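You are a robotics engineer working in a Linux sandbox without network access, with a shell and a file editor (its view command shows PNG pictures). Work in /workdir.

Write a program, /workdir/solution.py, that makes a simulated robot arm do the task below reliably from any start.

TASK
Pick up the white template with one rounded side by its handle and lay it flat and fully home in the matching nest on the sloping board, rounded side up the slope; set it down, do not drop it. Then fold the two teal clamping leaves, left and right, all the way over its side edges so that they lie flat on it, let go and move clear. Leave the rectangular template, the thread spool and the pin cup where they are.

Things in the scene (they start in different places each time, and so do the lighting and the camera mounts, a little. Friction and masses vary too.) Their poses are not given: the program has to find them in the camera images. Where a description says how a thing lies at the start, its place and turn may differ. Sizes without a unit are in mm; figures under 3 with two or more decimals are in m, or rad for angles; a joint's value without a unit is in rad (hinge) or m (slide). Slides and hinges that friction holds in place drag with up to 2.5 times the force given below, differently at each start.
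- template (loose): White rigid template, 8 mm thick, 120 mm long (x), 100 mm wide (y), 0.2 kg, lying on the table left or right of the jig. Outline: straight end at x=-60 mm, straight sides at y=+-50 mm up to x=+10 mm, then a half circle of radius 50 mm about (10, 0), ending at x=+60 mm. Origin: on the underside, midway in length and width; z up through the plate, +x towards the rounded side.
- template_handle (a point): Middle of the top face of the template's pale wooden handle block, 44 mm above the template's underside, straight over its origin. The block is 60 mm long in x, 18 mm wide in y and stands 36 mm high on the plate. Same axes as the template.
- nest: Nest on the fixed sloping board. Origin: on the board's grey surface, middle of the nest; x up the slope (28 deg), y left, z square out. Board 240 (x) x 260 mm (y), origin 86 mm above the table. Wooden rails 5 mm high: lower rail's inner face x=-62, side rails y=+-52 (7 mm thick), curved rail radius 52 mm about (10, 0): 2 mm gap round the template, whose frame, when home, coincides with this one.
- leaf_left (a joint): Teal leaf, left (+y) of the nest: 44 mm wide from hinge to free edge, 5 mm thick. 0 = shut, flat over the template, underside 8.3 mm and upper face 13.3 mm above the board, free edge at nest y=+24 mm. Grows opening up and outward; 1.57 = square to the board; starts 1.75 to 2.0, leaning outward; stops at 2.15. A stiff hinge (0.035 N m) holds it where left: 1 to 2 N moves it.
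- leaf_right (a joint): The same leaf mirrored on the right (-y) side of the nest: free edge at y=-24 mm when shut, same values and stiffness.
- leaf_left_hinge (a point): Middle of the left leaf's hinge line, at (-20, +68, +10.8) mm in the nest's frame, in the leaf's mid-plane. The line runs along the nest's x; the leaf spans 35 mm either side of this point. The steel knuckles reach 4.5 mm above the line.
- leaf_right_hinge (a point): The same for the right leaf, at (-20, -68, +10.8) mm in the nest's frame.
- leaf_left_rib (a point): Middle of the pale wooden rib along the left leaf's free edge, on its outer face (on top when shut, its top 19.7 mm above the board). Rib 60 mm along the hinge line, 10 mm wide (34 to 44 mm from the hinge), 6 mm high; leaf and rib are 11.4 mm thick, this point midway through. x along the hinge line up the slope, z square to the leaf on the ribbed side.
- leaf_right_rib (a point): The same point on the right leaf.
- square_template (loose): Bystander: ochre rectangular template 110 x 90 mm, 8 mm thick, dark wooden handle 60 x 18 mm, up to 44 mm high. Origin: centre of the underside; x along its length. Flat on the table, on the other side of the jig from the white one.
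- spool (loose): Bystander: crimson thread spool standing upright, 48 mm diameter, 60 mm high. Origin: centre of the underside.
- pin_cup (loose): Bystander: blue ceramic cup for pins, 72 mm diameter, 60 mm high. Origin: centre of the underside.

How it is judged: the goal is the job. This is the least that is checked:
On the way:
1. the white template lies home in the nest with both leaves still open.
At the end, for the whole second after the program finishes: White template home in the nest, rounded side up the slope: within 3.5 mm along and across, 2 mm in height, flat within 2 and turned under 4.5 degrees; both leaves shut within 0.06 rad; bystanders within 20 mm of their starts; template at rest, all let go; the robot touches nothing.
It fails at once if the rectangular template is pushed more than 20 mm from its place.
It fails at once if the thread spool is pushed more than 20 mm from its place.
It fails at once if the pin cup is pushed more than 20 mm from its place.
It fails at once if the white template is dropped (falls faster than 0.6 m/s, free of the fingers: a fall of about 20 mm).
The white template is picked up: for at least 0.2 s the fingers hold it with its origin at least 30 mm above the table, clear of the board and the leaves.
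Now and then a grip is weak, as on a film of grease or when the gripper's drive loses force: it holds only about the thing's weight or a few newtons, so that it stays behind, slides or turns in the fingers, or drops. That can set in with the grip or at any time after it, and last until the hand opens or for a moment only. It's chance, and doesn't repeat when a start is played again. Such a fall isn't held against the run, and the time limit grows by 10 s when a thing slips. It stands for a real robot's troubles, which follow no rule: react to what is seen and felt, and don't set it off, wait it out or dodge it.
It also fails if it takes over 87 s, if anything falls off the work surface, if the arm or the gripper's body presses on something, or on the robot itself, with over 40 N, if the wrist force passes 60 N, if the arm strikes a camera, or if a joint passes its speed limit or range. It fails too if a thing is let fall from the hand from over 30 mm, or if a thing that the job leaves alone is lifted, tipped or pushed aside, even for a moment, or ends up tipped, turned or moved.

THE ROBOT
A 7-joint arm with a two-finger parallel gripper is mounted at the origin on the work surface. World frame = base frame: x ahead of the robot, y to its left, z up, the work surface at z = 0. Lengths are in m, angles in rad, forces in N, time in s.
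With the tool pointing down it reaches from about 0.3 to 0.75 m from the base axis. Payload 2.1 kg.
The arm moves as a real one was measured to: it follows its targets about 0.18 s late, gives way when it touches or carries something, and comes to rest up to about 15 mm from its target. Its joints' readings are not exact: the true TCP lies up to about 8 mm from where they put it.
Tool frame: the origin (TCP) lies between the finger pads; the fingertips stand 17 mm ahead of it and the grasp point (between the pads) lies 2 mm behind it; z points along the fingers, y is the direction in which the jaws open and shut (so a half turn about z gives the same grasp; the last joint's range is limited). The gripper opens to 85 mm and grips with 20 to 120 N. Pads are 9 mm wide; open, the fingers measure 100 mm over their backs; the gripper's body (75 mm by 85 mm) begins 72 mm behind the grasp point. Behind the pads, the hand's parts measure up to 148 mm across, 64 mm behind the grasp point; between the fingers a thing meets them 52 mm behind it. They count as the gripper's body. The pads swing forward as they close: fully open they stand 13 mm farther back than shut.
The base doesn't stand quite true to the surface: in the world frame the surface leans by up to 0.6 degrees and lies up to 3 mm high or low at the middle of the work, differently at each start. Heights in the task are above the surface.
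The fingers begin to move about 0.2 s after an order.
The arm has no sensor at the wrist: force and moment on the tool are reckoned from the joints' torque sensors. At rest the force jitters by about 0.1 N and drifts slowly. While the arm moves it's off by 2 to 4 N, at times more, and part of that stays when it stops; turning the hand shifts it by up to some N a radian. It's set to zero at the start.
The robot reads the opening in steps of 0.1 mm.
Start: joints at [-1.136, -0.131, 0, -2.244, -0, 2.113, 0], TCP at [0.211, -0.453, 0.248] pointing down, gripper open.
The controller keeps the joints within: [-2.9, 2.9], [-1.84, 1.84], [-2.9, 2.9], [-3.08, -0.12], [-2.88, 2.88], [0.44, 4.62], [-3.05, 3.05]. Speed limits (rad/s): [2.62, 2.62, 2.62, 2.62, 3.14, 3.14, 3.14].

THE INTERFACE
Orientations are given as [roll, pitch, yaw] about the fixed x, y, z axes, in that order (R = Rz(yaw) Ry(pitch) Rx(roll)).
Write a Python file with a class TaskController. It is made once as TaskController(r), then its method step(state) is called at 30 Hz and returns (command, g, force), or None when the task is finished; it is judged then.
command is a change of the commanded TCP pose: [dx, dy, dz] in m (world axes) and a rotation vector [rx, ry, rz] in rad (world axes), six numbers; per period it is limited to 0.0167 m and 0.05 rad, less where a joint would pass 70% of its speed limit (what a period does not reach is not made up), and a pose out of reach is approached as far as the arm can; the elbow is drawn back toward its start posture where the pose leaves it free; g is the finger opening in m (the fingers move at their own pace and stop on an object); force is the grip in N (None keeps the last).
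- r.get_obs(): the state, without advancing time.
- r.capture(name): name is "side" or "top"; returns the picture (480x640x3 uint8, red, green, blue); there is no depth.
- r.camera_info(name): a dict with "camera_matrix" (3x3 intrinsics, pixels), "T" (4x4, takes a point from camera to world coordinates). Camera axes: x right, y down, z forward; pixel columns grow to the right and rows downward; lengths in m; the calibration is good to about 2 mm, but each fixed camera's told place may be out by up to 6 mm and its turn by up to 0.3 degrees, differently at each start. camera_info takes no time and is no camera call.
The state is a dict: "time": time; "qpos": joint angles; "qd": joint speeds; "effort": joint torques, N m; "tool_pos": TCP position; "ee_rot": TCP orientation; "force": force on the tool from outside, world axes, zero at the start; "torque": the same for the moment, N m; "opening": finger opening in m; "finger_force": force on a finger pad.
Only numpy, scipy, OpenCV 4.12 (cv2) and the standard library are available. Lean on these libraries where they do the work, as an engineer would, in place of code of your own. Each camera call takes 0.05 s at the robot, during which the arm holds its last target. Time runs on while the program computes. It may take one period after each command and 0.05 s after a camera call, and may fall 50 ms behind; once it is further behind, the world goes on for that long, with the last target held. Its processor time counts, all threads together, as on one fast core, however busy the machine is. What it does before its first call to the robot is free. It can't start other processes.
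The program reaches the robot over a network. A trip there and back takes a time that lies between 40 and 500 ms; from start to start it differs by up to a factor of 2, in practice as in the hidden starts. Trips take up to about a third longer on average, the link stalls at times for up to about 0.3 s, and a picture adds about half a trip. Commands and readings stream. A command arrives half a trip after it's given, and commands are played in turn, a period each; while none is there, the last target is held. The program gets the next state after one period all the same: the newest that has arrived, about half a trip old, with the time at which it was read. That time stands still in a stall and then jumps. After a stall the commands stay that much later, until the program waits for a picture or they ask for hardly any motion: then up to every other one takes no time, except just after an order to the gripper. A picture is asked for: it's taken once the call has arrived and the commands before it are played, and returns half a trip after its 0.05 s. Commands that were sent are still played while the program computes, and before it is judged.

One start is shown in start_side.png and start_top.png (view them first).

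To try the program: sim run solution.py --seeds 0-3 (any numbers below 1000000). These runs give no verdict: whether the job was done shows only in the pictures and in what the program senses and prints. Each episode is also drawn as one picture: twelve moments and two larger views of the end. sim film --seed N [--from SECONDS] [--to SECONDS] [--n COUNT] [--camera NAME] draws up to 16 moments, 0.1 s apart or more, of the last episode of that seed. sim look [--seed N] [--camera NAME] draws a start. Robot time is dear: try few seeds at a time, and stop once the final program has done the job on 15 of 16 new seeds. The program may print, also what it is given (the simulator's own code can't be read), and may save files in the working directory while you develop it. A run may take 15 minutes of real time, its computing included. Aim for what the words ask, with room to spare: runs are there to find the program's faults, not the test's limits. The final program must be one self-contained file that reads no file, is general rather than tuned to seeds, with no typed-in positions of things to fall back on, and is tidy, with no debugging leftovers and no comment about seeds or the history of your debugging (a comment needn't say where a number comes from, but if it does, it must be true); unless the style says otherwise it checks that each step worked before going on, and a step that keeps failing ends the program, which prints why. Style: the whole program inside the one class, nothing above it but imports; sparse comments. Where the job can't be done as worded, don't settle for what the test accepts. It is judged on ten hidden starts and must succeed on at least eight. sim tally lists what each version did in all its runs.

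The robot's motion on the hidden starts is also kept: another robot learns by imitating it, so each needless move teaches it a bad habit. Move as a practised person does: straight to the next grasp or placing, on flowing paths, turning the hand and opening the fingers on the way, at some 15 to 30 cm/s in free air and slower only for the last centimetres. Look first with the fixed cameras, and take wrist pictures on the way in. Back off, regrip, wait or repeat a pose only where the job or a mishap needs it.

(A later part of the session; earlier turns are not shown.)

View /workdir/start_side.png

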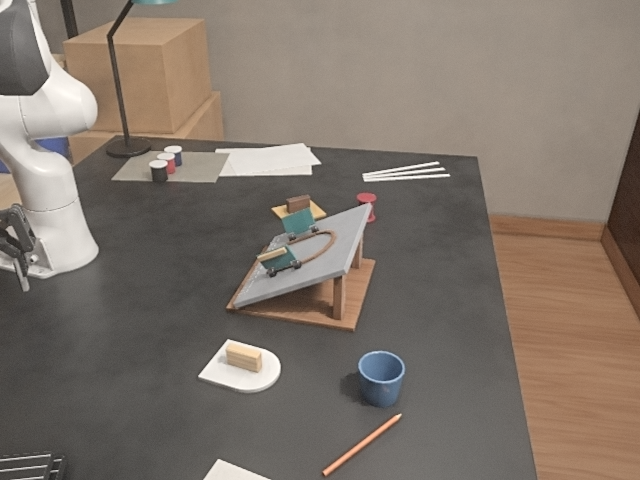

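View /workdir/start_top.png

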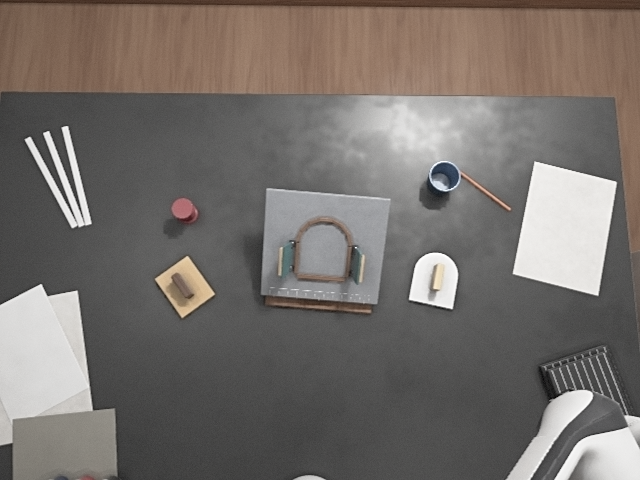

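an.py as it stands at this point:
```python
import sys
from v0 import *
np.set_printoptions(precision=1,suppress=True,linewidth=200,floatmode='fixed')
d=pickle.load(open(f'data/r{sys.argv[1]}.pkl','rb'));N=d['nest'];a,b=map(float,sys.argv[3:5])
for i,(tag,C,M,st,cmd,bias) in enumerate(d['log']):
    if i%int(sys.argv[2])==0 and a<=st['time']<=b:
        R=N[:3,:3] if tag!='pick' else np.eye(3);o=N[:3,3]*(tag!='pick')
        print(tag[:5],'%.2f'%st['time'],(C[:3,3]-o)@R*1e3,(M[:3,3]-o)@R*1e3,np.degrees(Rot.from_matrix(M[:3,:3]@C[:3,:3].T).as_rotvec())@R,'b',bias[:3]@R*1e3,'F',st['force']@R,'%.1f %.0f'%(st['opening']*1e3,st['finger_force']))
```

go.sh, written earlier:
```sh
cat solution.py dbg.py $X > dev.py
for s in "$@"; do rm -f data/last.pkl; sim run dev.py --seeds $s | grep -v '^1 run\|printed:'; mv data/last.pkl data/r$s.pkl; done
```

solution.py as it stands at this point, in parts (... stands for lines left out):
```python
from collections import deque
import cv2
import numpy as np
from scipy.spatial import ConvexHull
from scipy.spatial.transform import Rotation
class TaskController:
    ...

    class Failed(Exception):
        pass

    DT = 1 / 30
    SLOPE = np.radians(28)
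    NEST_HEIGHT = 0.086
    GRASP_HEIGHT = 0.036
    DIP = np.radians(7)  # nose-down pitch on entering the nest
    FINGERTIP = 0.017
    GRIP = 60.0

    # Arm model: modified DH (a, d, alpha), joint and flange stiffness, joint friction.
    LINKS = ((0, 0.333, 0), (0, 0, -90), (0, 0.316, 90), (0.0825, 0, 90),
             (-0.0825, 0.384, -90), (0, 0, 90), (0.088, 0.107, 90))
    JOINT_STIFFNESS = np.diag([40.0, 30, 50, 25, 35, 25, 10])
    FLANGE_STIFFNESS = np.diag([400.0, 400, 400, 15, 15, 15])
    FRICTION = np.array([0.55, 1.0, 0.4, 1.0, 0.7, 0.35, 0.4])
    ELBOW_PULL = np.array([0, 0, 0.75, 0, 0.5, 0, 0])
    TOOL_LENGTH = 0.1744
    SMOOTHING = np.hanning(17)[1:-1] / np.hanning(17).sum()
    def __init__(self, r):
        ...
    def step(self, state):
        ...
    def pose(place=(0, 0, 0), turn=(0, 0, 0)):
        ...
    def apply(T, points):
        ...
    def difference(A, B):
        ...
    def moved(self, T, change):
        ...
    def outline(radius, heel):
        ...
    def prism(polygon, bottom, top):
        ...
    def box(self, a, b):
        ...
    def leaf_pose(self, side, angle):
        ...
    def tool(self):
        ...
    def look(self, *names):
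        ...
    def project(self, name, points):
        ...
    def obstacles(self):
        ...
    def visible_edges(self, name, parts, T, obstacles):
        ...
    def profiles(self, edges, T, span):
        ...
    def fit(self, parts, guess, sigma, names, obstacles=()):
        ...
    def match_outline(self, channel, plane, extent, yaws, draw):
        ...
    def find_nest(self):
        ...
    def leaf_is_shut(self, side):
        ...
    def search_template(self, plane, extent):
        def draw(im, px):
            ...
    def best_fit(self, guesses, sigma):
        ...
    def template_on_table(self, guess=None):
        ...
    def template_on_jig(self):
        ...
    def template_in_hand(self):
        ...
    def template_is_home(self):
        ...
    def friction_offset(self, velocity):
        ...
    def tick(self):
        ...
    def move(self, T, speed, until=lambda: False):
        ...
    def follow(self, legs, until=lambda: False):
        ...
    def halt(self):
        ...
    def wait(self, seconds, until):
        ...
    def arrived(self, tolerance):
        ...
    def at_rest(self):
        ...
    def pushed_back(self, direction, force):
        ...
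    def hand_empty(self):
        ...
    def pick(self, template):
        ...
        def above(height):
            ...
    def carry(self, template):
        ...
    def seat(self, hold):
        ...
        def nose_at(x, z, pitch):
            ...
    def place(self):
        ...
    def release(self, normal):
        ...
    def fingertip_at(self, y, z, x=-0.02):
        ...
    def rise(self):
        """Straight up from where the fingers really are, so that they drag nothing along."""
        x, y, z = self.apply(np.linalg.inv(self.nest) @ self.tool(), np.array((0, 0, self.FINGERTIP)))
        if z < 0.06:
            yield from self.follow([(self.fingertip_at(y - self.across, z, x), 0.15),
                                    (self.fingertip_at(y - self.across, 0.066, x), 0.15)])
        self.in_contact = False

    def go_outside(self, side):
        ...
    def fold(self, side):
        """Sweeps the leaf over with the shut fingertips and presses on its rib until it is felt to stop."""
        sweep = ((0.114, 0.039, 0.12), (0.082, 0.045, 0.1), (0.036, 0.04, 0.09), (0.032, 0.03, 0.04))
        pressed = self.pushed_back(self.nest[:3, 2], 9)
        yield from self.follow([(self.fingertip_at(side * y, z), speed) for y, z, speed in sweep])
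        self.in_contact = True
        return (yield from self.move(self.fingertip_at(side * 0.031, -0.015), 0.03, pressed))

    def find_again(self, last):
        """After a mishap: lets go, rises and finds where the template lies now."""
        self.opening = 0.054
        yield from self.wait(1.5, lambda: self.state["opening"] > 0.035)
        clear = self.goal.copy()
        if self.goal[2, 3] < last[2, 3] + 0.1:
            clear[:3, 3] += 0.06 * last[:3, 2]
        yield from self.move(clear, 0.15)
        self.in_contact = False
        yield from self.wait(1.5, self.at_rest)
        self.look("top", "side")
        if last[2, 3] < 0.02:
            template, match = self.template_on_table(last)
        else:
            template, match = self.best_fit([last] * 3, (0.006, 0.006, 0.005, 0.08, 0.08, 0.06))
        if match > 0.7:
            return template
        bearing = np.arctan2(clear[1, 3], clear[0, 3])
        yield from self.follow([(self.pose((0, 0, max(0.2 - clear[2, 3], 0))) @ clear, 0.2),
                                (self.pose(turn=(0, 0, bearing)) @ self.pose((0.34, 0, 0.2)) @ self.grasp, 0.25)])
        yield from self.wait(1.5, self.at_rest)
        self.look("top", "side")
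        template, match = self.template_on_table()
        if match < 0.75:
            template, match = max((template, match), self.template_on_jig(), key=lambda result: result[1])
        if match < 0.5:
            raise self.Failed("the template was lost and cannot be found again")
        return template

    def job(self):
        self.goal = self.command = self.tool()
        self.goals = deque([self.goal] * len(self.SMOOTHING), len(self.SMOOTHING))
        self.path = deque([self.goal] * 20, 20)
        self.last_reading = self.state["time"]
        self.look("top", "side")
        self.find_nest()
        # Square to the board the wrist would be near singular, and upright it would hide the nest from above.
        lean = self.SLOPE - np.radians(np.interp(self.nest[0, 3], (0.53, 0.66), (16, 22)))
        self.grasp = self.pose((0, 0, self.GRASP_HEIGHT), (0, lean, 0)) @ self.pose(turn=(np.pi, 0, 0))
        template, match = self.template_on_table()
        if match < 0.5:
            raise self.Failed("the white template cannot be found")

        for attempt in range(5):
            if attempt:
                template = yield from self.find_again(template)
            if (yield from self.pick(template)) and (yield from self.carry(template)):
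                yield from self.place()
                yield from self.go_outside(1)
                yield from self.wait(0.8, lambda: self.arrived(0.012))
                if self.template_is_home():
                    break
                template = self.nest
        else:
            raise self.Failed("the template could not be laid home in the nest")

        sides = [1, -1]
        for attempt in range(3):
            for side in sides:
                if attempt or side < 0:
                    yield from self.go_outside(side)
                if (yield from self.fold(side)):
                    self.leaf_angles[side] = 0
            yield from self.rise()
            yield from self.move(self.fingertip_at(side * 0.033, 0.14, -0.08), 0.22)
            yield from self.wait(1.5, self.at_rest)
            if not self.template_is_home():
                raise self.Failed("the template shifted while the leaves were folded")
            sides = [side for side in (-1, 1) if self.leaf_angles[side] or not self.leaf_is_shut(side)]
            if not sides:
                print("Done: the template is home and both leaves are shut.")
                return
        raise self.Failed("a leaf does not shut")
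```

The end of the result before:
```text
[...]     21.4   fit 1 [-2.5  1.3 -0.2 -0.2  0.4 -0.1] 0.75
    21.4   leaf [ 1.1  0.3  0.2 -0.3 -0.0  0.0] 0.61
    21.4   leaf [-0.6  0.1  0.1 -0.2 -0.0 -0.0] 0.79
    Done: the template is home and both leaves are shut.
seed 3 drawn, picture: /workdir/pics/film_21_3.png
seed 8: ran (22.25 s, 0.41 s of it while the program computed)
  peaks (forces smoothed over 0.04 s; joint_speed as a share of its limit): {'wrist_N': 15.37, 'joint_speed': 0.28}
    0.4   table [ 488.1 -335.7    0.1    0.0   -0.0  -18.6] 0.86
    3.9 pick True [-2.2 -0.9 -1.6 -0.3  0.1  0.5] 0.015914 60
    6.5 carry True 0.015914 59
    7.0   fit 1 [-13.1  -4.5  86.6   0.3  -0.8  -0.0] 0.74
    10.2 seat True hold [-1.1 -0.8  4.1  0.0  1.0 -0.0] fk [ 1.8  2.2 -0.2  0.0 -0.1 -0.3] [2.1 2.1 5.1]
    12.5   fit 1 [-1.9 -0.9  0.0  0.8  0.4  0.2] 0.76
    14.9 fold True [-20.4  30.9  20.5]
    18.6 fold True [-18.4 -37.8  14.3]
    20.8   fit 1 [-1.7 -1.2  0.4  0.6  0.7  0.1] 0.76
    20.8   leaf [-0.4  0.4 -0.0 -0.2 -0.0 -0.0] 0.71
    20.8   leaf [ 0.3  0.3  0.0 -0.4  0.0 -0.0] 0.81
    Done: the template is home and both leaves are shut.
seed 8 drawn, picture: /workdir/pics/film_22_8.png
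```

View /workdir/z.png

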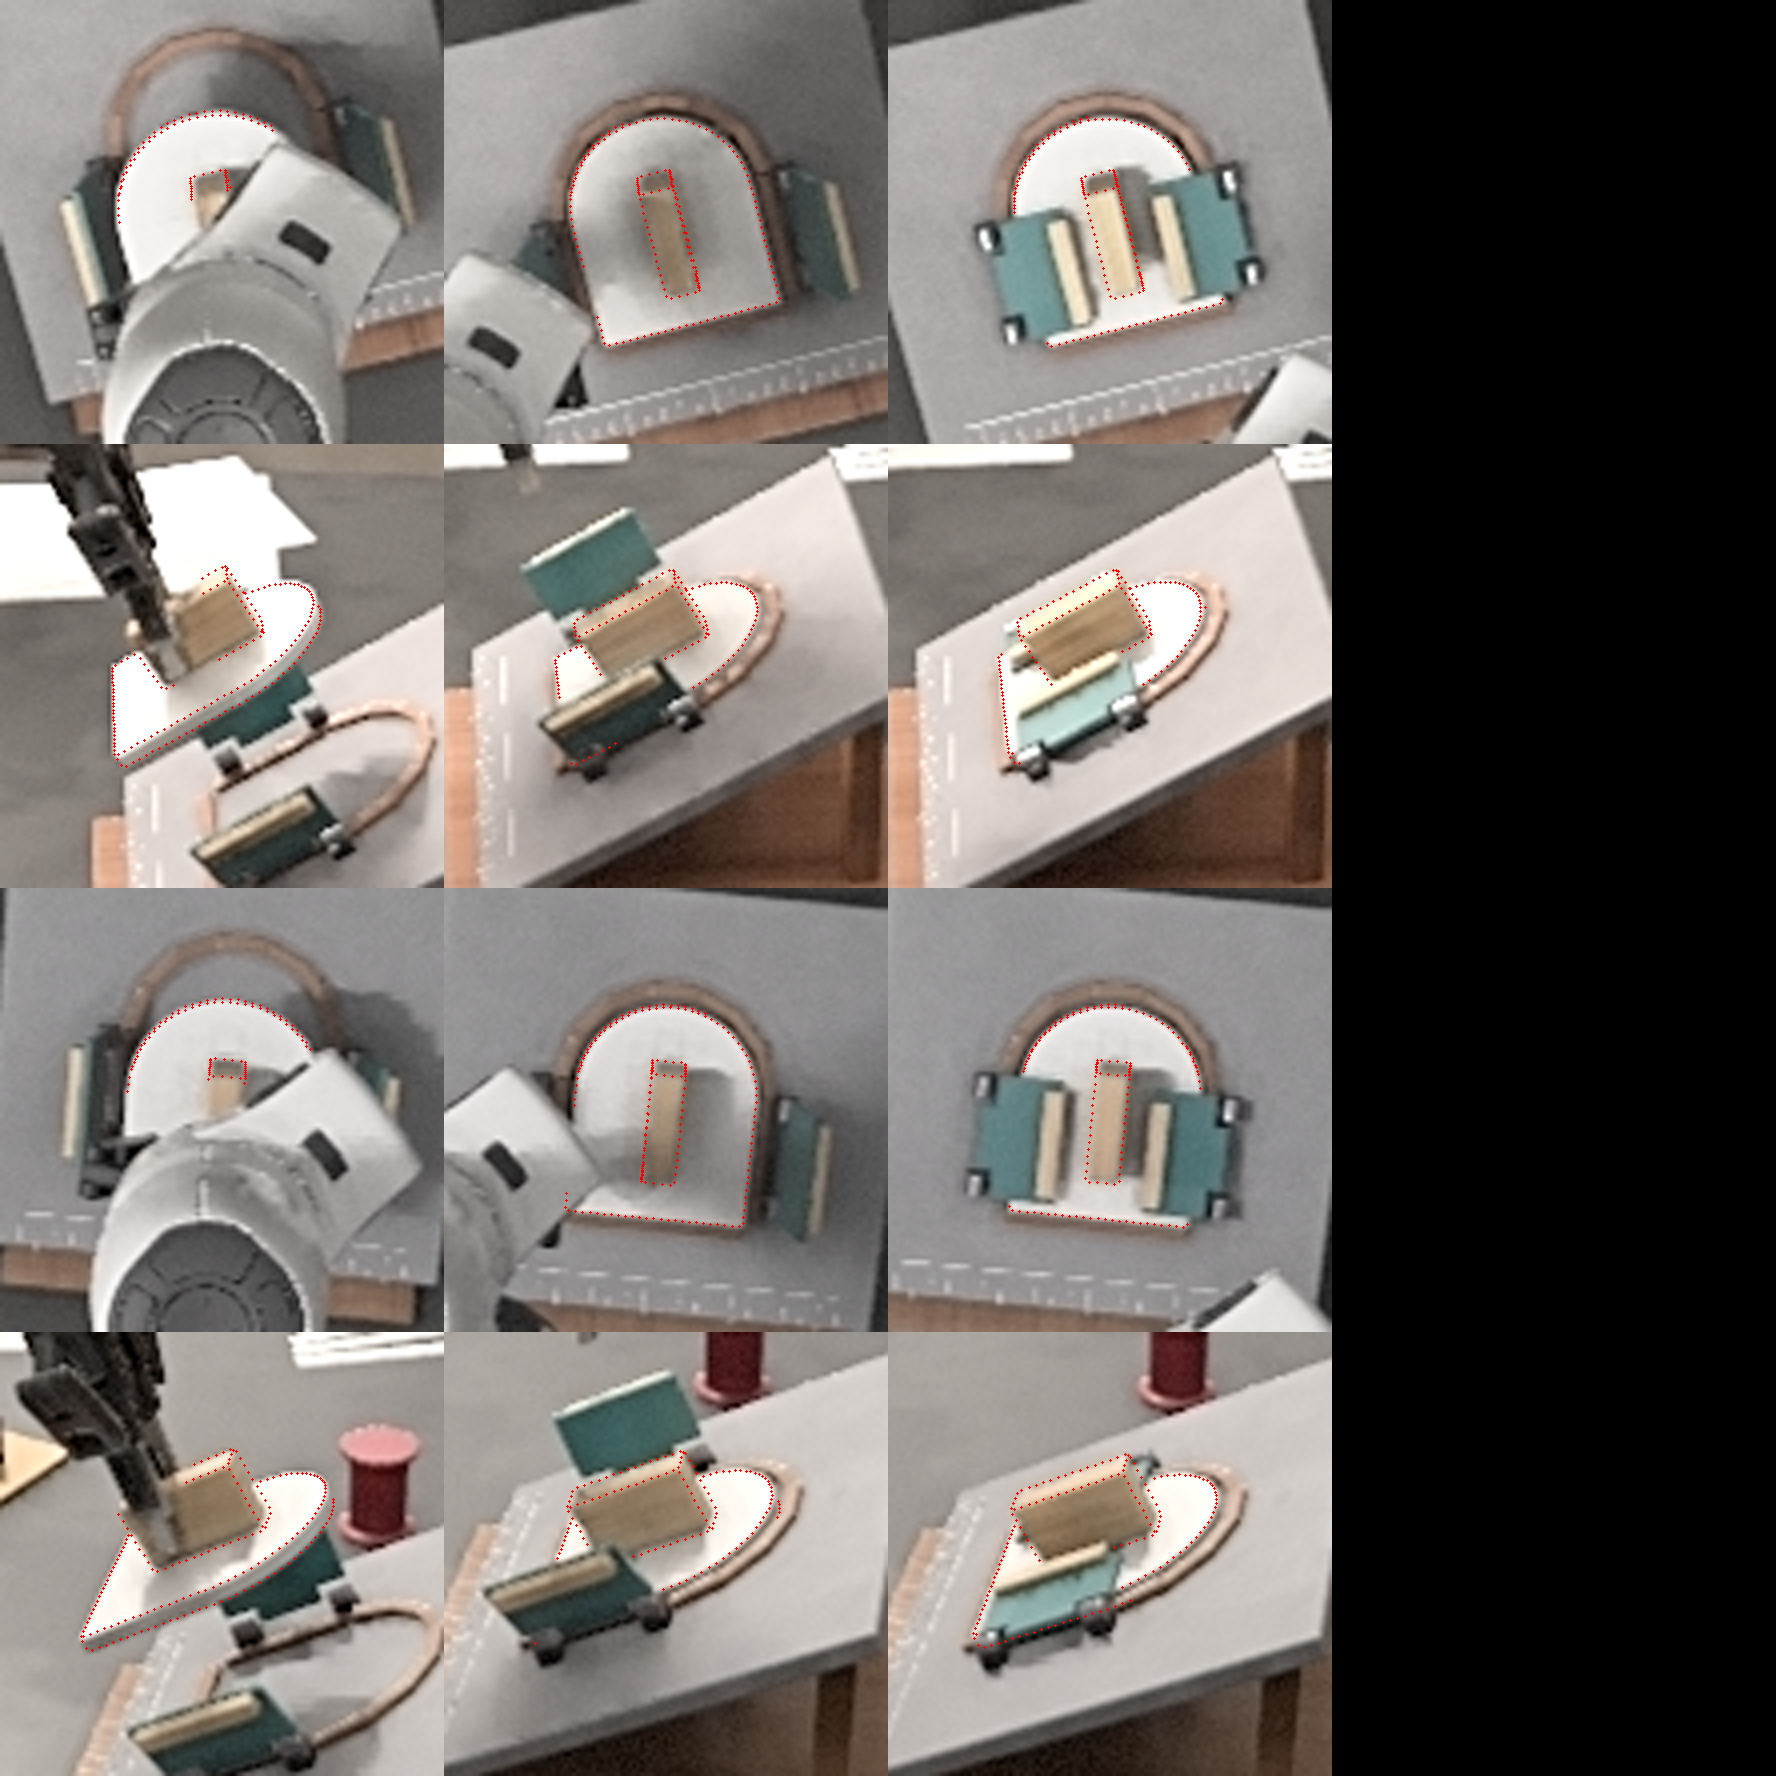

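```bash
cd /workdir; python an.py 8 2 16.3 19.8; python an.py 1 4 3.5 7.2; sim film --seed 8 --from 16.8 --to 19.3 --n 12 --camera side;  sim film --seed 1 --from 3 --to 7.8 --n 12 --camera side
```

```text
fold 16.35 [ -17.5 -111.8   71.7] [-19.0 -78.5  95.4] [-0.5 -0.1 -0.5] b [ 0.8  0.6 -0.2] F [ 2.5  2.3 -1.7] 0.0 0
fold 16.42 [ -17.5 -111.3   65.5] [-19.0 -89.9  94.3] [-0.5 -0.2 -0.4] b [ 0.9  0.7 -0.3] F [ 2.9  1.2 -0.8] 0.0 0
fold 16.48 [ -17.5 -109.2   61.1] [-19.0 -99.3  91.8] [-0.4 -0.3 -0.4] b [ 1.0  0.6 -0.4] F [ 2.8  1.2 -0.4] 0.0 0
fold 16.55 [ -17.5 -105.3   58.9] [ -19.5 -105.7   87.8] [-0.3 -0.2 -0.4] b [ 1.1  0.7 -0.5] F [ 3.8  0.9 -0.8] 0.0 0
fold 16.62 [ -17.5 -100.1   58.6] [ -19.8 -109.6   82.4] [-0.2 -0.1 -0.3] b [ 1.2  0.8 -0.6] F [ 4.0  1.8 -1.2] 0.0 0
fold 16.68 [-17.5 -94.0  59.3] [ -20.0 -111.2   76.2] [-0.1 -0.0 -0.2] b [ 1.4  0.8 -0.7] F [ 3.8 -0.8 -0.6] 0.0 0
fold 16.75 [-17.5 -87.6  60.2] [ -20.2 -110.7   69.5] [-0.1  0.1 -0.2] b [ 1.6  0.7 -0.7] F [ 3.4  0.4 -0.8] 0.0 0
fold 16.82 [-17.5 -81.3  60.7] [ -20.9 -108.3   63.6] [-0.1  0.2  0.1] b [ 1.8  0.5 -0.8] F [ 3.3 -0.7 -0.6] 0.0 0
fold 16.88 [-17.5 -75.1  60.7] [ -21.6 -104.3   59.3] [0.0 0.3 0.4] b [ 2.1  0.5 -0.9] F [ 2.3 -0.5 -1.6] 0.0 0
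fold 16.95 [-17.5 -68.9  60.4] [-20.7 -99.1  57.3] [0.2 0.3 0.5] b [ 2.4  0.4 -0.8] F [ 2.4 -1.1 -2.5] 0.0 0
fold 17.02 [-17.5 -62.8  59.8] [-19.3 -94.9  57.2] [0.1 0.2 0.5] b [ 2.6  0.4 -0.7] F [ 0.7 -4.5  1.3] -0.0 2
fold 17.08 [-17.5 -56.7  59.1] [-18.7 -92.2  57.9] [0.0 0.2 0.5] b [ 2.7  0.3 -0.6] F [ 1.4 -3.5  0.6] -0.0 2
fold 17.15 [-17.5 -50.6  58.4] [-18.1 -88.6  58.6] [-0.0  0.2  0.5] b [ 2.7  0.4 -0.5] F [ 1.8 -2.8  0.6] -0.0 1
fold 17.22 [-17.5 -44.9  57.6] [-17.4 -83.4  59.1] [-0.0  0.1  0.5] b [ 2.7  0.3 -0.4] F [ 1.3 -2.8  0.5] -0.0 1
fold 17.28 [-17.5 -40.2  56.5] [-16.6 -77.1  59.3] [-0.0  0.1  0.5] b [ 2.7  0.2 -0.3] F [ 1.4 -3.1  0.3] -0.0 1
fold 17.35 [-17.5 -36.6  54.9] [-16.1 -70.2  59.0] [0.0 0.1 0.5] b [ 2.6  0.2 -0.2] F [ 2.3 -2.8 -0.4] -0.0 1
fold 17.42 [-17.5 -34.2  52.9] [-16.2 -63.1  58.2] [0.1 0.1 0.5] b [ 2.6  0.2 -0.2] F [ 2.4 -3.4 -4.3] -0.0 2
fold 17.48 [-17.5 -32.9  50.6] [-16.1 -56.7  57.0] [0.0 0.0 0.4] b [ 2.6  0.2 -0.2] F [ 2.9 -3.9 -5.2] -0.0 2
fold 17.55 [-17.5 -32.0  48.2] [-16.2 -52.0  55.9] [-0.1 -0.1  0.4] b [ 2.6  0.2 -0.2] F [ 3.1 -5.2 -6.8] -0.0 3
fold 17.62 [-17.5 -31.5  46.0] [-16.3 -49.9  54.4] [-0.3 -0.2  0.3] b [ 2.6  0.2 -0.2] F [ 2.7 -4.8 -4.9] -0.0 2
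fold 17.68 [-17.5 -31.2  43.9] [-16.3 -47.8  52.6] [-0.4 -0.2  0.3] b [ 2.6  0.2 -0.2] F [ 2.4 -4.3 -3.5] -0.0 2
fold 17.75 [-17.5 -31.1  41.8] [-16.4 -45.9  50.7] [-0.4 -0.3  0.2] b [ 2.6  0.2 -0.2] F [ 2.6 -4.0 -3.3] -0.0 2
fold 17.82 [-17.5 -31.0  39.8] [-16.4 -44.3  48.8] [-0.4 -0.4  0.2] b [ 2.6  0.2 -0.2] F [ 2.7 -4.3 -2.4] -0.0 2
fold 17.88 [-17.5 -31.0  37.8] [-16.4 -43.0  47.0] [-0.4 -0.4  0.2] b [ 2.6  0.2 -0.2] F [ 3.4 -4.5 -1.7] -0.0 2
fold 17.95 [-17.5 -30.9  35.8] [-16.3 -41.9  45.3] [-0.3 -0.4  0.2] b [ 2.6  0.2 -0.2] F [ 3.3 -3.8 -1.5] -0.0 2
fold 18.02 [-17.5 -30.9  33.8] [-16.3 -40.9  43.6] [-0.3 -0.4  0.3] b [ 2.6  0.2 -0.2] F [ 3.4 -3.2 -1.1] -0.0 2
fold 18.08 [-17.5 -30.9  31.8] [-16.3 -40.1  41.9] [-0.3 -0.4  0.4] b [ 2.6  0.2 -0.2] F [ 3.5 -3.1 -1.6] -0.0 2
fold 18.15 [-17.5 -30.8  29.8] [-16.3 -39.4  40.3] [-0.2 -0.4  0.5] b [ 2.6  0.2 -0.2] F [ 3.3 -2.7 -0.7] -0.0 1
fold 18.22 [-17.5 -30.8  27.8] [-16.3 -38.8  38.6] [-0.2 -0.3  0.5] b [ 2.6  0.2 -0.2] F [ 3.8 -2.5 -0.8] -0.0 1
fold 18.28 [-17.5 -30.7  25.8] [-16.3 -38.2  37.0] [-0.2 -0.3  0.6] b [ 2.6  0.2 -0.2] F [ 3.6 -2.3 -1.0] -0.0 1
fold 18.35 [-17.5 -30.7  23.8] [-16.3 -37.8  35.3] [-0.2 -0.3  0.6] b [ 2.6  0.2 -0.2] F [ 3.8 -1.9 -1.0] -0.0 1
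fold 18.42 [-17.5 -30.6  21.8] [-16.1 -37.7  33.7] [-0.2 -0.3  0.6] b [ 2.6  0.2 -0.2] F [ 3.6 -2.1  0.3] -0.0 1
fold 18.48 [-17.5 -30.6  19.8] [-16.1 -37.7  32.4] [-0.2 -0.3  0.6] b [ 2.6  0.2 -0.2] F [ 3.7 -2.7  0.9] -0.0 2
fold 18.55 [-17.5 -30.6  18.8] [-15.9 -37.7  31.1] [-0.2 -0.4  0.6] b [ 2.6  0.2 -0.2] F [ 1.9 -1.5 13.3] -0.0 8
fold 18.62 [-17.4 -30.8  19.2] [-15.9 -37.7  31.1] [-0.1 -0.4  0.6] b [ 2.6  0.2 -0.2] F [ 0.6 -1.3 11.7] -0.0 7
fold 18.68 [-17.2 -31.5  20.6] [-15.9 -37.7  31.1] [-0.1 -0.4  0.6] b [ 2.6  0.2 -0.2] F [ 0.3 -1.4 11.1] -0.0 7
fold 18.75 [-16.9 -32.9  23.9] [-15.9 -37.7  31.1] [-0.1 -0.4  0.6] b [ 2.6  0.2 -0.2] F [ 0.4 -1.4 11.4] -0.0 7
fold 18.82 [-16.5 -34.6  29.5] [-15.9 -37.7  31.1] [-0.1 -0.4  0.6] b [ 2.6  0.2 -0.2] F [ 0.2 -1.3 11.1] -0.0 7
fold 18.88 [-16.2 -36.2  37.4] [-15.9 -37.8  31.1] [-0.1 -0.4  0.5] b [ 2.6  0.2 -0.2] F [ 0.2 -1.1 11.1] -0.0 7
fold 18.95 [-15.9 -37.3  46.8] [-15.9 -37.8  31.1] [-0.1 -0.4  0.5] b [ 2.6  0.2 -0.2] F [ 0.6 -0.7 10.6] -0.0 7
fold 19.02 [-16.0 -37.7  57.0] [-15.9 -37.9  31.4] [-0.1 -0.4  0.5] b [ 2.5  0.6 -0.8] F [ 2.6 -0.7  3.0] -0.0 4
fold 19.08 [-16.8 -37.7  67.4] [-15.9 -37.9  31.7] [-0.1 -0.3  0.5] b [ 2.5  0.9 -0.8] F [ 3.6 -0.6 -2.4] -0.0 1
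fold 19.15 [-19.3 -37.5  78.0] [-15.9 -38.1  32.4] [-0.0 -0.3  0.5] b [ 2.4  1.1 -0.8] F [ 2.9 -0.2 -2.9] -0.0 0
fold 19.22 [-24.1 -37.0  88.9] [-15.3 -38.1  35.0] [ 0.0 -0.2  0.4] b [ 2.4  1.2 -0.7] F [ 2.4  0.4 -3.3] -0.0 0
fold 19.28 [-31.1 -36.4 100.0] [-14.0 -38.0  40.1] [ 0.2 -0.1  0.4] b [ 2.3  1.2 -0.7] F [ 2.7  0.8 -2.9] 0.0 0
fold 19.35 [-39.7 -35.6 111.3] [-12.4 -37.6  47.8] [ 0.3 -0.1  0.3] b [ 2.2  1.3 -0.7] F [ 3.8  0.5 -2.5] 0.0 0
fold 19.42 [-49.0 -34.8 122.6] [-11.4 -37.1  57.5] [ 0.5 -0.1  0.2] b [ 2.0  1.2 -0.7] F [ 3.8  0.6 -1.9] 0.0 0
fold 19.48 [-58.1 -33.9 133.5] [-11.9 -36.5  68.4] [ 0.6 -0.2  0.2] b [ 1.8  1.2 -0.8] F [ 3.9  1.4 -2.2] 0.0 0
fold 19.55 [-66.0 -33.2 143.0] [-14.6 -35.8  80.0] [ 0.6 -0.2  0.1] b [ 1.7  1.2 -0.8] F [ 4.5 -0.4 -3.6] 0.0 0
fold 19.62 [-71.9 -32.7 150.1] [-19.8 -35.0  91.7] [ 0.7 -0.2  0.0] b [ 1.5  1.1 -0.9] F [ 3.7  2.8 -2.1] 0.0 0
fold 19.68 [-75.4 -32.4 154.4] [-27.1 -34.2 103.3] [ 0.7 -0.1 -0.1] b [ 1.4  1.1 -1.0] F [ 3.5  0.6 -1.1] 0.0 0
fold 19.75 [-77.0 -32.2 156.3] [-35.8 -33.1 114.6] [ 0.8 -0.0 -0.3] b [ 1.3  1.0 -1.1] F [ 3.8  0.3 -2.0] 0.0 0
pick 3.52 [504.9 264.1 150.3] [478.2 208.4 180.8] [-0.5 -2.1 -3.6] b [-0.6  0.6 -0.6] F [ 3.2  2.8 -0.6] 54.0 0
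pick 3.66 [511.4 280.0 130.7] [490.2 239.5 172.6] [-0.1 -2.0 -2.8] b [-0.4  0.6 -0.7] F [ 1.1  2.6 -0.0] 54.0 0
pick 3.79 [516.8 293.0 111.7] [498.3 261.0 158.1] [ 0.1 -1.4 -2.3] b [-0.1  0.6 -0.8] F [ 1.2  3.2 -0.1] 54.0 0
pick 3.92 [519.2 299.1  94.3] [504.6 275.5 138.9] [ 0.1 -0.5 -1.7] b [ 0.1  0.4 -0.8] F [2.4 2.3 1.4] 54.0 0
pick 4.06 [519.6 299.9  78.5] [510.8 288.2 118.1] [ 0.2  0.0 -0.9] b [ 0.3  0.3 -0.6] F [ 1.5  2.7 -0.7] 54.0 0
pick 4.19 [519.6 299.9  65.5] [514.5 296.7  97.7] [ 0.3  0.4 -0.5] b [ 0.7  0.4 -0.6] F [ 2.3  2.2 -0.1] 54.0 0
pick 4.33 [519.6 299.9  56.1] [514.9 299.1  79.0] [ 0.3  0.6 -0.4] b [ 1.1  0.5 -0.6] F [ 0.6  3.3 -0.3] 54.0 0
pick 4.46 [519.6 300.0  48.1] [515.1 299.6  65.0] [ 0.3  0.7 -0.6] b [ 1.7  0.6 -0.6] F [ 1.3  1.7 -0.5] 54.0 0
pick 4.59 [519.6 300.0  40.9] [515.7 299.3  55.2] [ 0.2  0.6 -0.7] b [ 2.3  0.6 -0.5] F [ 1.2  2.4 -0.3] 54.0 0
pick 4.72 [519.6 300.0  36.9] [516.6 298.8  47.8] [ 0.0  0.4 -0.7] b [ 2.9  0.8 -0.4] F [ 1.1  2.9 -0.1] 54.0 0
pick 4.86 [519.6 300.0  36.1] [517.2 298.3  41.3] [-0.2  0.2 -0.5] b [ 3.3  1.0 -0.4] F [2.2 2.4 1.2] 54.0 0
pick 4.99 [519.6 300.0  36.1] [517.7 297.7  36.2] [-0.4  0.0 -0.3] b [ 3.3  1.0 -0.4] F [1.8 1.7 0.5] 54.0 0
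pick 5.12 [519.6 300.0  36.1] [518.0 297.3  34.3] [-0.5 -0.1 -0.2] b [ 3.3  1.0 -0.4] F [1.9 2.5 1.4] 54.0 0
pick 5.26 [519.6 300.0  36.1] [518.0 297.4  33.6] [-0.6 -0.1 -0.1] b [ 3.3  1.0 -0.4] F [1.8 3.1 1.2] 44.4 0
pick 5.39 [519.6 300.0  36.1] [518.1 297.2  33.5] [-0.6 -0.1 -0.1] b [ 3.3  1.0 -0.4] F [1.8 3.0 1.4] 24.4 0
carry 5.53 [-13.4 207.0 -49.1] [-15.2 204.8 -49.7] [-0.5 -0.1  0.2] b [ 3.2  0.6 -1.9] F [ 1.6  2.3 -1.6] 16.1 58
carry 5.66 [-11.4 207.0 -45.2] [-15.8 204.4 -50.2] [-0.6 -0.1  0.2] b [ 3.6  1.2 -1.8] F [2.3 2.0 1.2] 16.1 59
carry 5.79 [ -4.8 207.0 -32.9] [-15.8 204.4 -50.2] [-0.5 -0.0  0.2] b [ 4.1  1.7 -1.6] F [ 1.3  2.2 -1.1] 16.1 59
carry 5.92 [  5.8 207.0 -12.9] [-15.3 204.8 -49.3] [-0.4 -0.0  0.1] b [ 4.5  2.2 -1.5] F [ 0.2  3.0 -2.5] 16.1 58
carry 6.06 [ 16.1 207.1  10.7] [-12.1 205.2 -42.3] [-0.5  0.5 -0.3] b [ 4.8  2.5 -1.6] F [ 0.3  2.1 -4.6] 16.1 58
carry 6.19 [ 19.9 207.2  38.2] [ -2.2 205.6 -25.9] [-0.9  2.6 -2.3] b [ 4.8  2.7 -1.8] F [-1.1  2.5 -4.7] 16.1 58
carry 6.33 [ 17.0 207.6  69.1] [ 11.9 206.0  -2.7] [-1.5  5.7 -5.3] b [ 4.9  2.7 -1.7] F [-0.6  2.7 -4.2] 16.1 58
carry 6.46 [ 12.5 206.1  99.2] [ 27.8 209.0  22.4] [-1.6  7.7 -7.6] b [ 4.6  2.7 -1.6] F [ 2.2  1.6 -5.1] 16.1 58
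carry 6.59 [  8.5 193.6 118.7] [ 32.7 214.7  51.2] [-1.2  8.7 -8.2] b [ 4.0  2.5 -1.5] F [ 2.3  1.8 -4.4] 16.1 58
carry 6.72 [  5.3 166.3 123.9] [ 30.4 218.6  81.7] [-0.8  8.1 -7.5] b [ 3.3  2.0 -1.6] F [ 1.6  3.1 -3.7] 16.1 58
carry 6.86 [  2.3 133.2 123.5] [ 25.1 210.3 107.0] [-0.8  7.2 -6.6] b [ 2.5  1.5 -1.7] F [ 1.9  5.9 -2.3] 16.1 58
carry 6.99 [ -0.6  99.9 122.8] [ 19.6 183.1 118.6] [-1.0  6.7 -6.4] b [ 1.7  1.5 -1.7] F [ 2.4  4.6 -1.2] 16.1 58
carry 7.12 [ -3.6  66.6 122.2] [ 13.7 145.1 118.1] [-1.2  6.7 -6.6] b [ 1.2  1.6 -1.5] F [ 0.6  3.3 -0.6] 16.1 58
picture: /workdir/pics/part_1_8.png
picture: /workdir/pics/part_2_1.png
```

View /workdir/pics/part_1_8.png

View /workdir/pics/part_2_1.png

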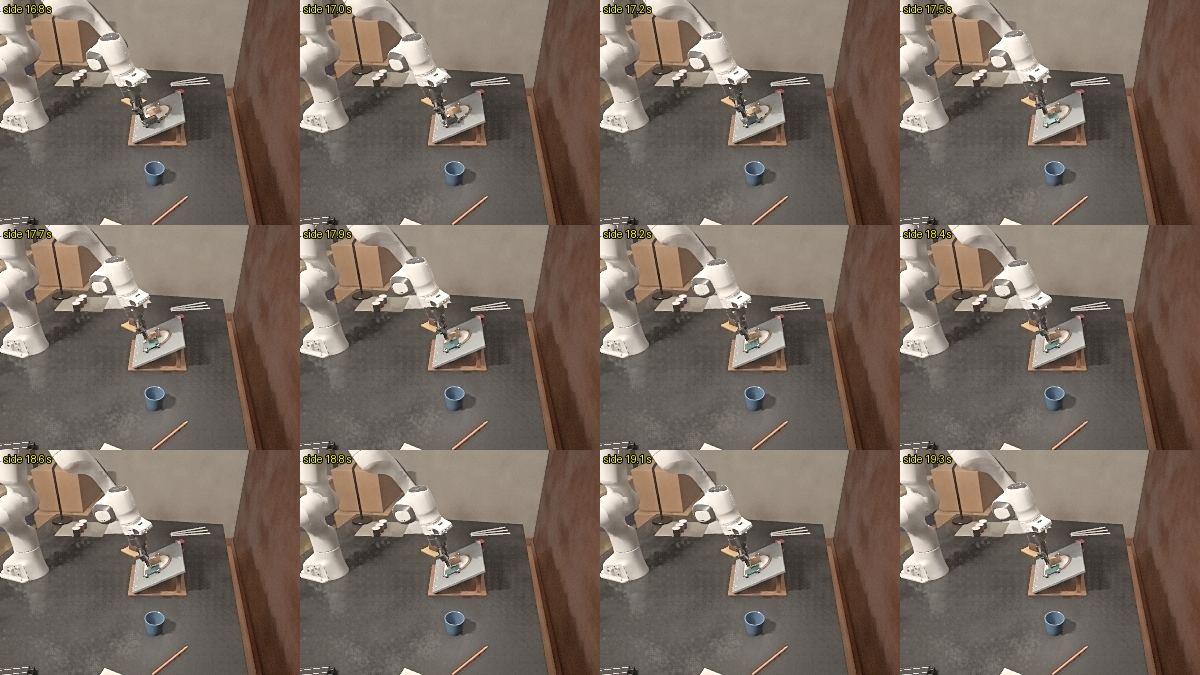

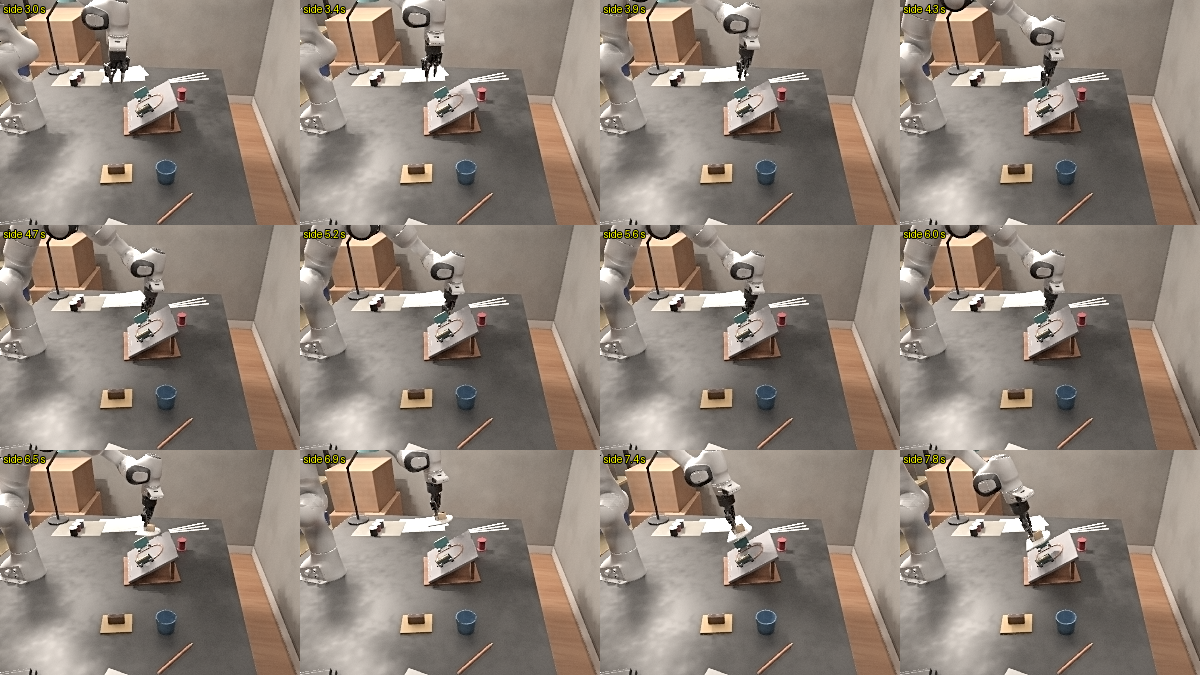

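```bash
cd /workdir; python - <<'E'
s=open('solution.py').read()
s=s.replace("GRASP_HEIGHT = 0.036","GRASP_HEIGHT = 0.039")
a=s.index("    def fold(");b=s.index("    def find_again")
s=s[:a]+'''    def fold(self, side, lower):
        """Takes the shut fingertips along the rib's arc and presses on until the leaf is felt to stop."""
        sweep = ((0.114, 0.04, 0.12), (0.095, 0.043, 0.1), (0.072, 0.048, 0.1), (0.051, 0.046, 0.09),
                 (0.036, 0.038, 0.07), (0.03, 0.027, 0.045))
        yield from self.follow([(self.fingertip_at(side * y, z - lower), speed) for y, z, speed in sweep[:3]])
        pressed = self.pushed_back(self.nest[:3, 2], 8)
        self.in_contact = True
        yield from self.follow([(self.fingertip_at(side * y, z - lower), speed) for y, z, speed in sweep[3:]])
        return (yield from self.move(self.fingertip_at(side * 0.029, -0.015), 0.03, pressed))

'''+s[b:]
s=s.replace("self.fold(side))","self.fold(side, 0.005 * attempt))")
s=s.replace("""        if z < 0.06:
            yield from self.follow([(self.fingertip_at(y - self.across, z, x), 0.15),
                                    (self.fingertip_at(y - self.across, 0.066, x), 0.15)])
""","""        y = 1.1 * (y - self.across)
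        if z < 0.06:
            yield from self.follow([(self.fingertip_at(y, z, x), 0.15), (self.fingertip_at(y, 0.066, x), 0.15)])
""")
s=s.replace('"""Straight up from where the fingers really are, so that they drag nothing along."""','"""Up from where the fingers really are, and a little outward, so that they drag no leaf along."""')
open('solution.py','w').write(s)
E
time bash go.sh 8 20 21 22 23 24
```

```text
seed 8: ran (22.16 s, 0.35 s of it while the program computed)
  peaks (forces smoothed over 0.04 s; joint_speed as a share of its limit): {'wrist_N': 15.13, 'joint_speed': 0.28}
    0.4   table [ 488.1 -335.7    0.1    0.0   -0.0  -18.6] 0.86
    3.8 pick True [-2.2 -0.9 -1.5 -0.3  0.1  0.5] 0.015768 62
    6.5 carry True 0.015622 61
    7.0   fit 1 [-13.1  -4.7  86.7   0.3  -0.9  -0.0] 0.73
    10.5 seat True hold [-1.0 -1.0  4.2  0.1  1.0 -0.0] fk [ 2.0  2.0 -0.2 -0.0 -0.1 -0.3] [2.0 2.1 6.2]
    12.9   fit 1 [-1.7 -1.0  0.1  0.7  0.5  0.2] 0.77
    15.2 fold True [-21.1  30.5  20.7]
    18.6 fold True [-20.0 -29.8  20.6]
    20.7   fit 1 [-1.7 -1.2  0.4  0.6  0.7 -0.0] 0.77
    20.7   leaf [-0.3  0.4 -0.0 -0.2  0.0 -0.0] 0.72
    20.7   leaf [ 0.3  0.4  0.0 -0.5  0.0 -0.0] 0.81
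    Done: the template is home and both leaves are shut.
seed 8 drawn, picture: /workdir/pics/film_23_8.png
seed 20: ran (21.64 s, 0.24 s of it while the program computed)
  peaks (forces smoothed over 0.04 s; joint_speed as a share of its limit): {'wrist_N': 16.02, 'joint_speed': 0.32}
    0.3   table [ 462.0 -288.2    0.1   -0.0    0.0   43.5] 0.88
    4.4 pick True [-1.3  2.2 -1.6  0.0 -0.0  1.1] 0.015914 59
    6.9 carry True 0.015914 59
    7.3   fit 1 [-12.1  -7.6  85.4   0.0   0.5   0.1] 0.71
    10.1 seat True hold [ 0.4 -1.7  4.7  0.1  1.8 -0.0] fk [ 1.9  2.4 -0.4  0.2  0.3 -0.3] [-3.5 -0.8  7.8]
    12.2   fit 1 [-2.1  0.3  0.1  0.8  0.5  0.1] 0.67
    14.6 fold True [-19.7  32.5  21.8]
    18.2 fold True [-20.2 -37.3  16.0]
    20.2   fit 1 [-1.9 -0.1  0.1  0.4  0.6 -0.1] 0.71
    20.2   leaf [-0.0  0.1 -0.0  0.2  0.0  0.0] 0.65
    20.2   leaf [ 0.1  0.3  0.0 -0.3 -0.0  0.0] 0.69
    Done: the template is home and both leaves are shut.
seed 20 drawn, picture: /workdir/pics/film_24_20.png
seed 21: ran (21.88 s, 0.43 s of it while the program computed)
  peaks (forces smoothed over 0.04 s; joint_speed as a share of its limit): {'wrist_N': 12.4, 'joint_speed': 0.29}
    0.3   table [ 509.7 -249.8    0.1   -0.0    0.0  -35.4] 0.90
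    3.9 pick True [-1.6 -1.6 -1.7 -0.3 -0.0 -0.3] 0.015914 60
    6.2 carry True 0.015914 59
    6.6   fit 1 [-10.0   6.1  81.9   0.4  -0.7  -0.0] 0.75
    10.0 seat True hold [ 1.7  8.2  2.5  0.2  0.8 -0.0] fk [ 0.9  1.5 -0.1  0.0  0.1  0.6] [-0.5  1.2  6.4]
    12.2   fit 1 [-2.0 -0.4 -0.2 -0.1  0.9 -0.2] 0.77
    14.8 fold True [-19.9  35.9  19.3]
    18.4 fold True [-24.2 -47.2  19.7]
    20.4   fit 1 [-2.0 -0.5  0.1 -0.0  1.2 -0.4] 0.73
    20.4   leaf [ 0.3  0.6  0.1 -0.7 -0.0 -0.0] 0.78
    20.4   leaf [-0.2  0.4  0.1 -0.3 -0.0 -0.0] 0.78
    Done: the template is home and both leaves are shut.
seed 21 drawn, picture: /workdir/pics/film_25_21.png
seed 22: ran (21.78 s, 0.2 s of it while the program computed)
  peaks (forces smoothed over 0.04 s; joint_speed as a share of its limit): {'wrist_N': 15.09, 'joint_speed': 0.27}
    0.4   table [ 479.2 -246.6    0.0    0.0    0.0   38.5] 0.90
    4.5 pick True [-1.3  1.4 -1.6 -0.1 -0.0  0.8] 0.015622 61
    7.0 carry True 0.015622 61
    7.4   fit 1 [-10.0  -1.8  86.2   0.3  -0.4  -0.5] 0.79
    10.3 seat True hold [ 0.3  1.3  3.9  0.1  1.5 -0.0] fk [ 2.3  1.4 -0.7 -0.1  0.1 -0.1] [0.9 0.9 5.6]
    12.6   fit 1 [-2.2 -0.5 -0.1 -0.1  0.4 -0.2] 0.72
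    14.9 fold True [-20.8  28.0  19.8]
    18.4 fold True [-19.7 -31.9  20.0]
    20.3   fit 1 [-1.9 -0.7  0.3  0.4  0.7 -0.3] 0.70
    20.3   leaf [ 0.4  0.6  0.1 -0.3  0.0  0.0] 0.73
    20.3   leaf [-1.0  0.3 -0.1  5.7 -0.0 -0.0] 0.67
    Done: the template is home and both leaves are shut.
seed 22 drawn, picture: /workdir/pics/film_26_22.png
seed 23: ran (27.54 s, 0.29 s of it while the program computed)
  peaks (forces smoothed over 0.04 s; joint_speed as a share of its limit): {'wrist_N': 11.79, 'joint_speed': 0.25}
    0.4   table [556.0 277.2  -0.0   0.0  -0.0 -30.7] 0.91
    5.7 pick True [ 0.2 -2.9 -1.5 -0.2 -0.5 -0.2] 0.016205999999999998 51
    6.5 carry False 0.002628 0
    7.6   table [553.3 270.7  -0.1   0.0  -0.0 -32.3] 0.74
    7.6 find_again [553.3 270.7  -0.1   0.0  -0.0 -32.3] 0.05402 0
    9.7 pick True [ 0.8  1.3 -3.0 -0.0 -0.1  0.2] 0.016205999999999998 52
    12.1 carry True 0.015914 59
    12.6   fit 1 [-19.6  -5.7  87.9   0.1  -1.4  -0.2] 0.74
    15.4 seat True hold [-4.5 -7.0  3.8 -0.0  0.4 -0.0] fk [ 3.3 -0.3  1.6  0.0 -0.1  0.6] [-2.6  2.1  5.8]
    17.8   fit 1 [-2.3  1.3  0.3  1.0  0.6 -0.2] 0.80
    20.4 fold True [-17.7  46.8  19.5]
    23.9 fold True [-23.8 -36.1  19.5]
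    26.1   fit 1 [-2.3  1.4  0.6  0.3  0.5 -0.2] 0.76
    26.1   leaf [ 1.0 -0.0 -0.2  0.1  0.0  0.0] 0.65
    26.1   leaf [-0.6  0.4  0.2 -1.6  0.0 -0.0] 0.73
    Done: the template is home and both leaves are shut.
seed 23 drawn, picture: /workdir/pics/film_27_23.png
seed 24: ran (24.41 s, 0.23 s of it while the program computed)
  peaks (forces smoothed over 0.04 s; joint_speed as a share of its limit): {'wrist_N': 15.07, 'joint_speed': 0.33}
    0.4   table [537.6 365.3   0.0   0.0   0.0 -51.3] 0.88
    6.1 pick True [ 1.3 -0.4 -1.2  0.2 -0.4 -0.0] 0.016205999999999998 54
    9.0 carry True 0.01606 58
    9.4   fit 1 [-9.7 11.5 92.1  0.5 -0.5  0.3] 0.78
    12.8 seat True hold [1.1 7.1 9.8 0.3 1.3 0.0] fk [ 1.7 -0.1  1.1  0.3 -0.4 -0.2] [-2.0 -2.3  6.4]
    15.1   fit 1 [-2.1  1.2  0.4  0.2  0.2  0.1] 0.74
    17.5 fold True [-19.6  23.4  20.2]
    21.0 fold True [-20.6 -37.9  19.9]
    23.0   fit 1 [-2.5  1.0  0.6 -0.2  0.7 -0.1] 0.72
    23.0   leaf [ 0.2  0.8  0.1 -0.4  0.0  0.0] 0.70
    23.0   leaf [-0.1  0.0  0.0  1.9  0.0  0.0] 0.59
    Done: the template is home and both leaves are shut.
seed 24 drawn, picture: /workdir/pics/film_28_24.png

real	4m14.915s
user	0m0.292s
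sys	0m0.100s
```

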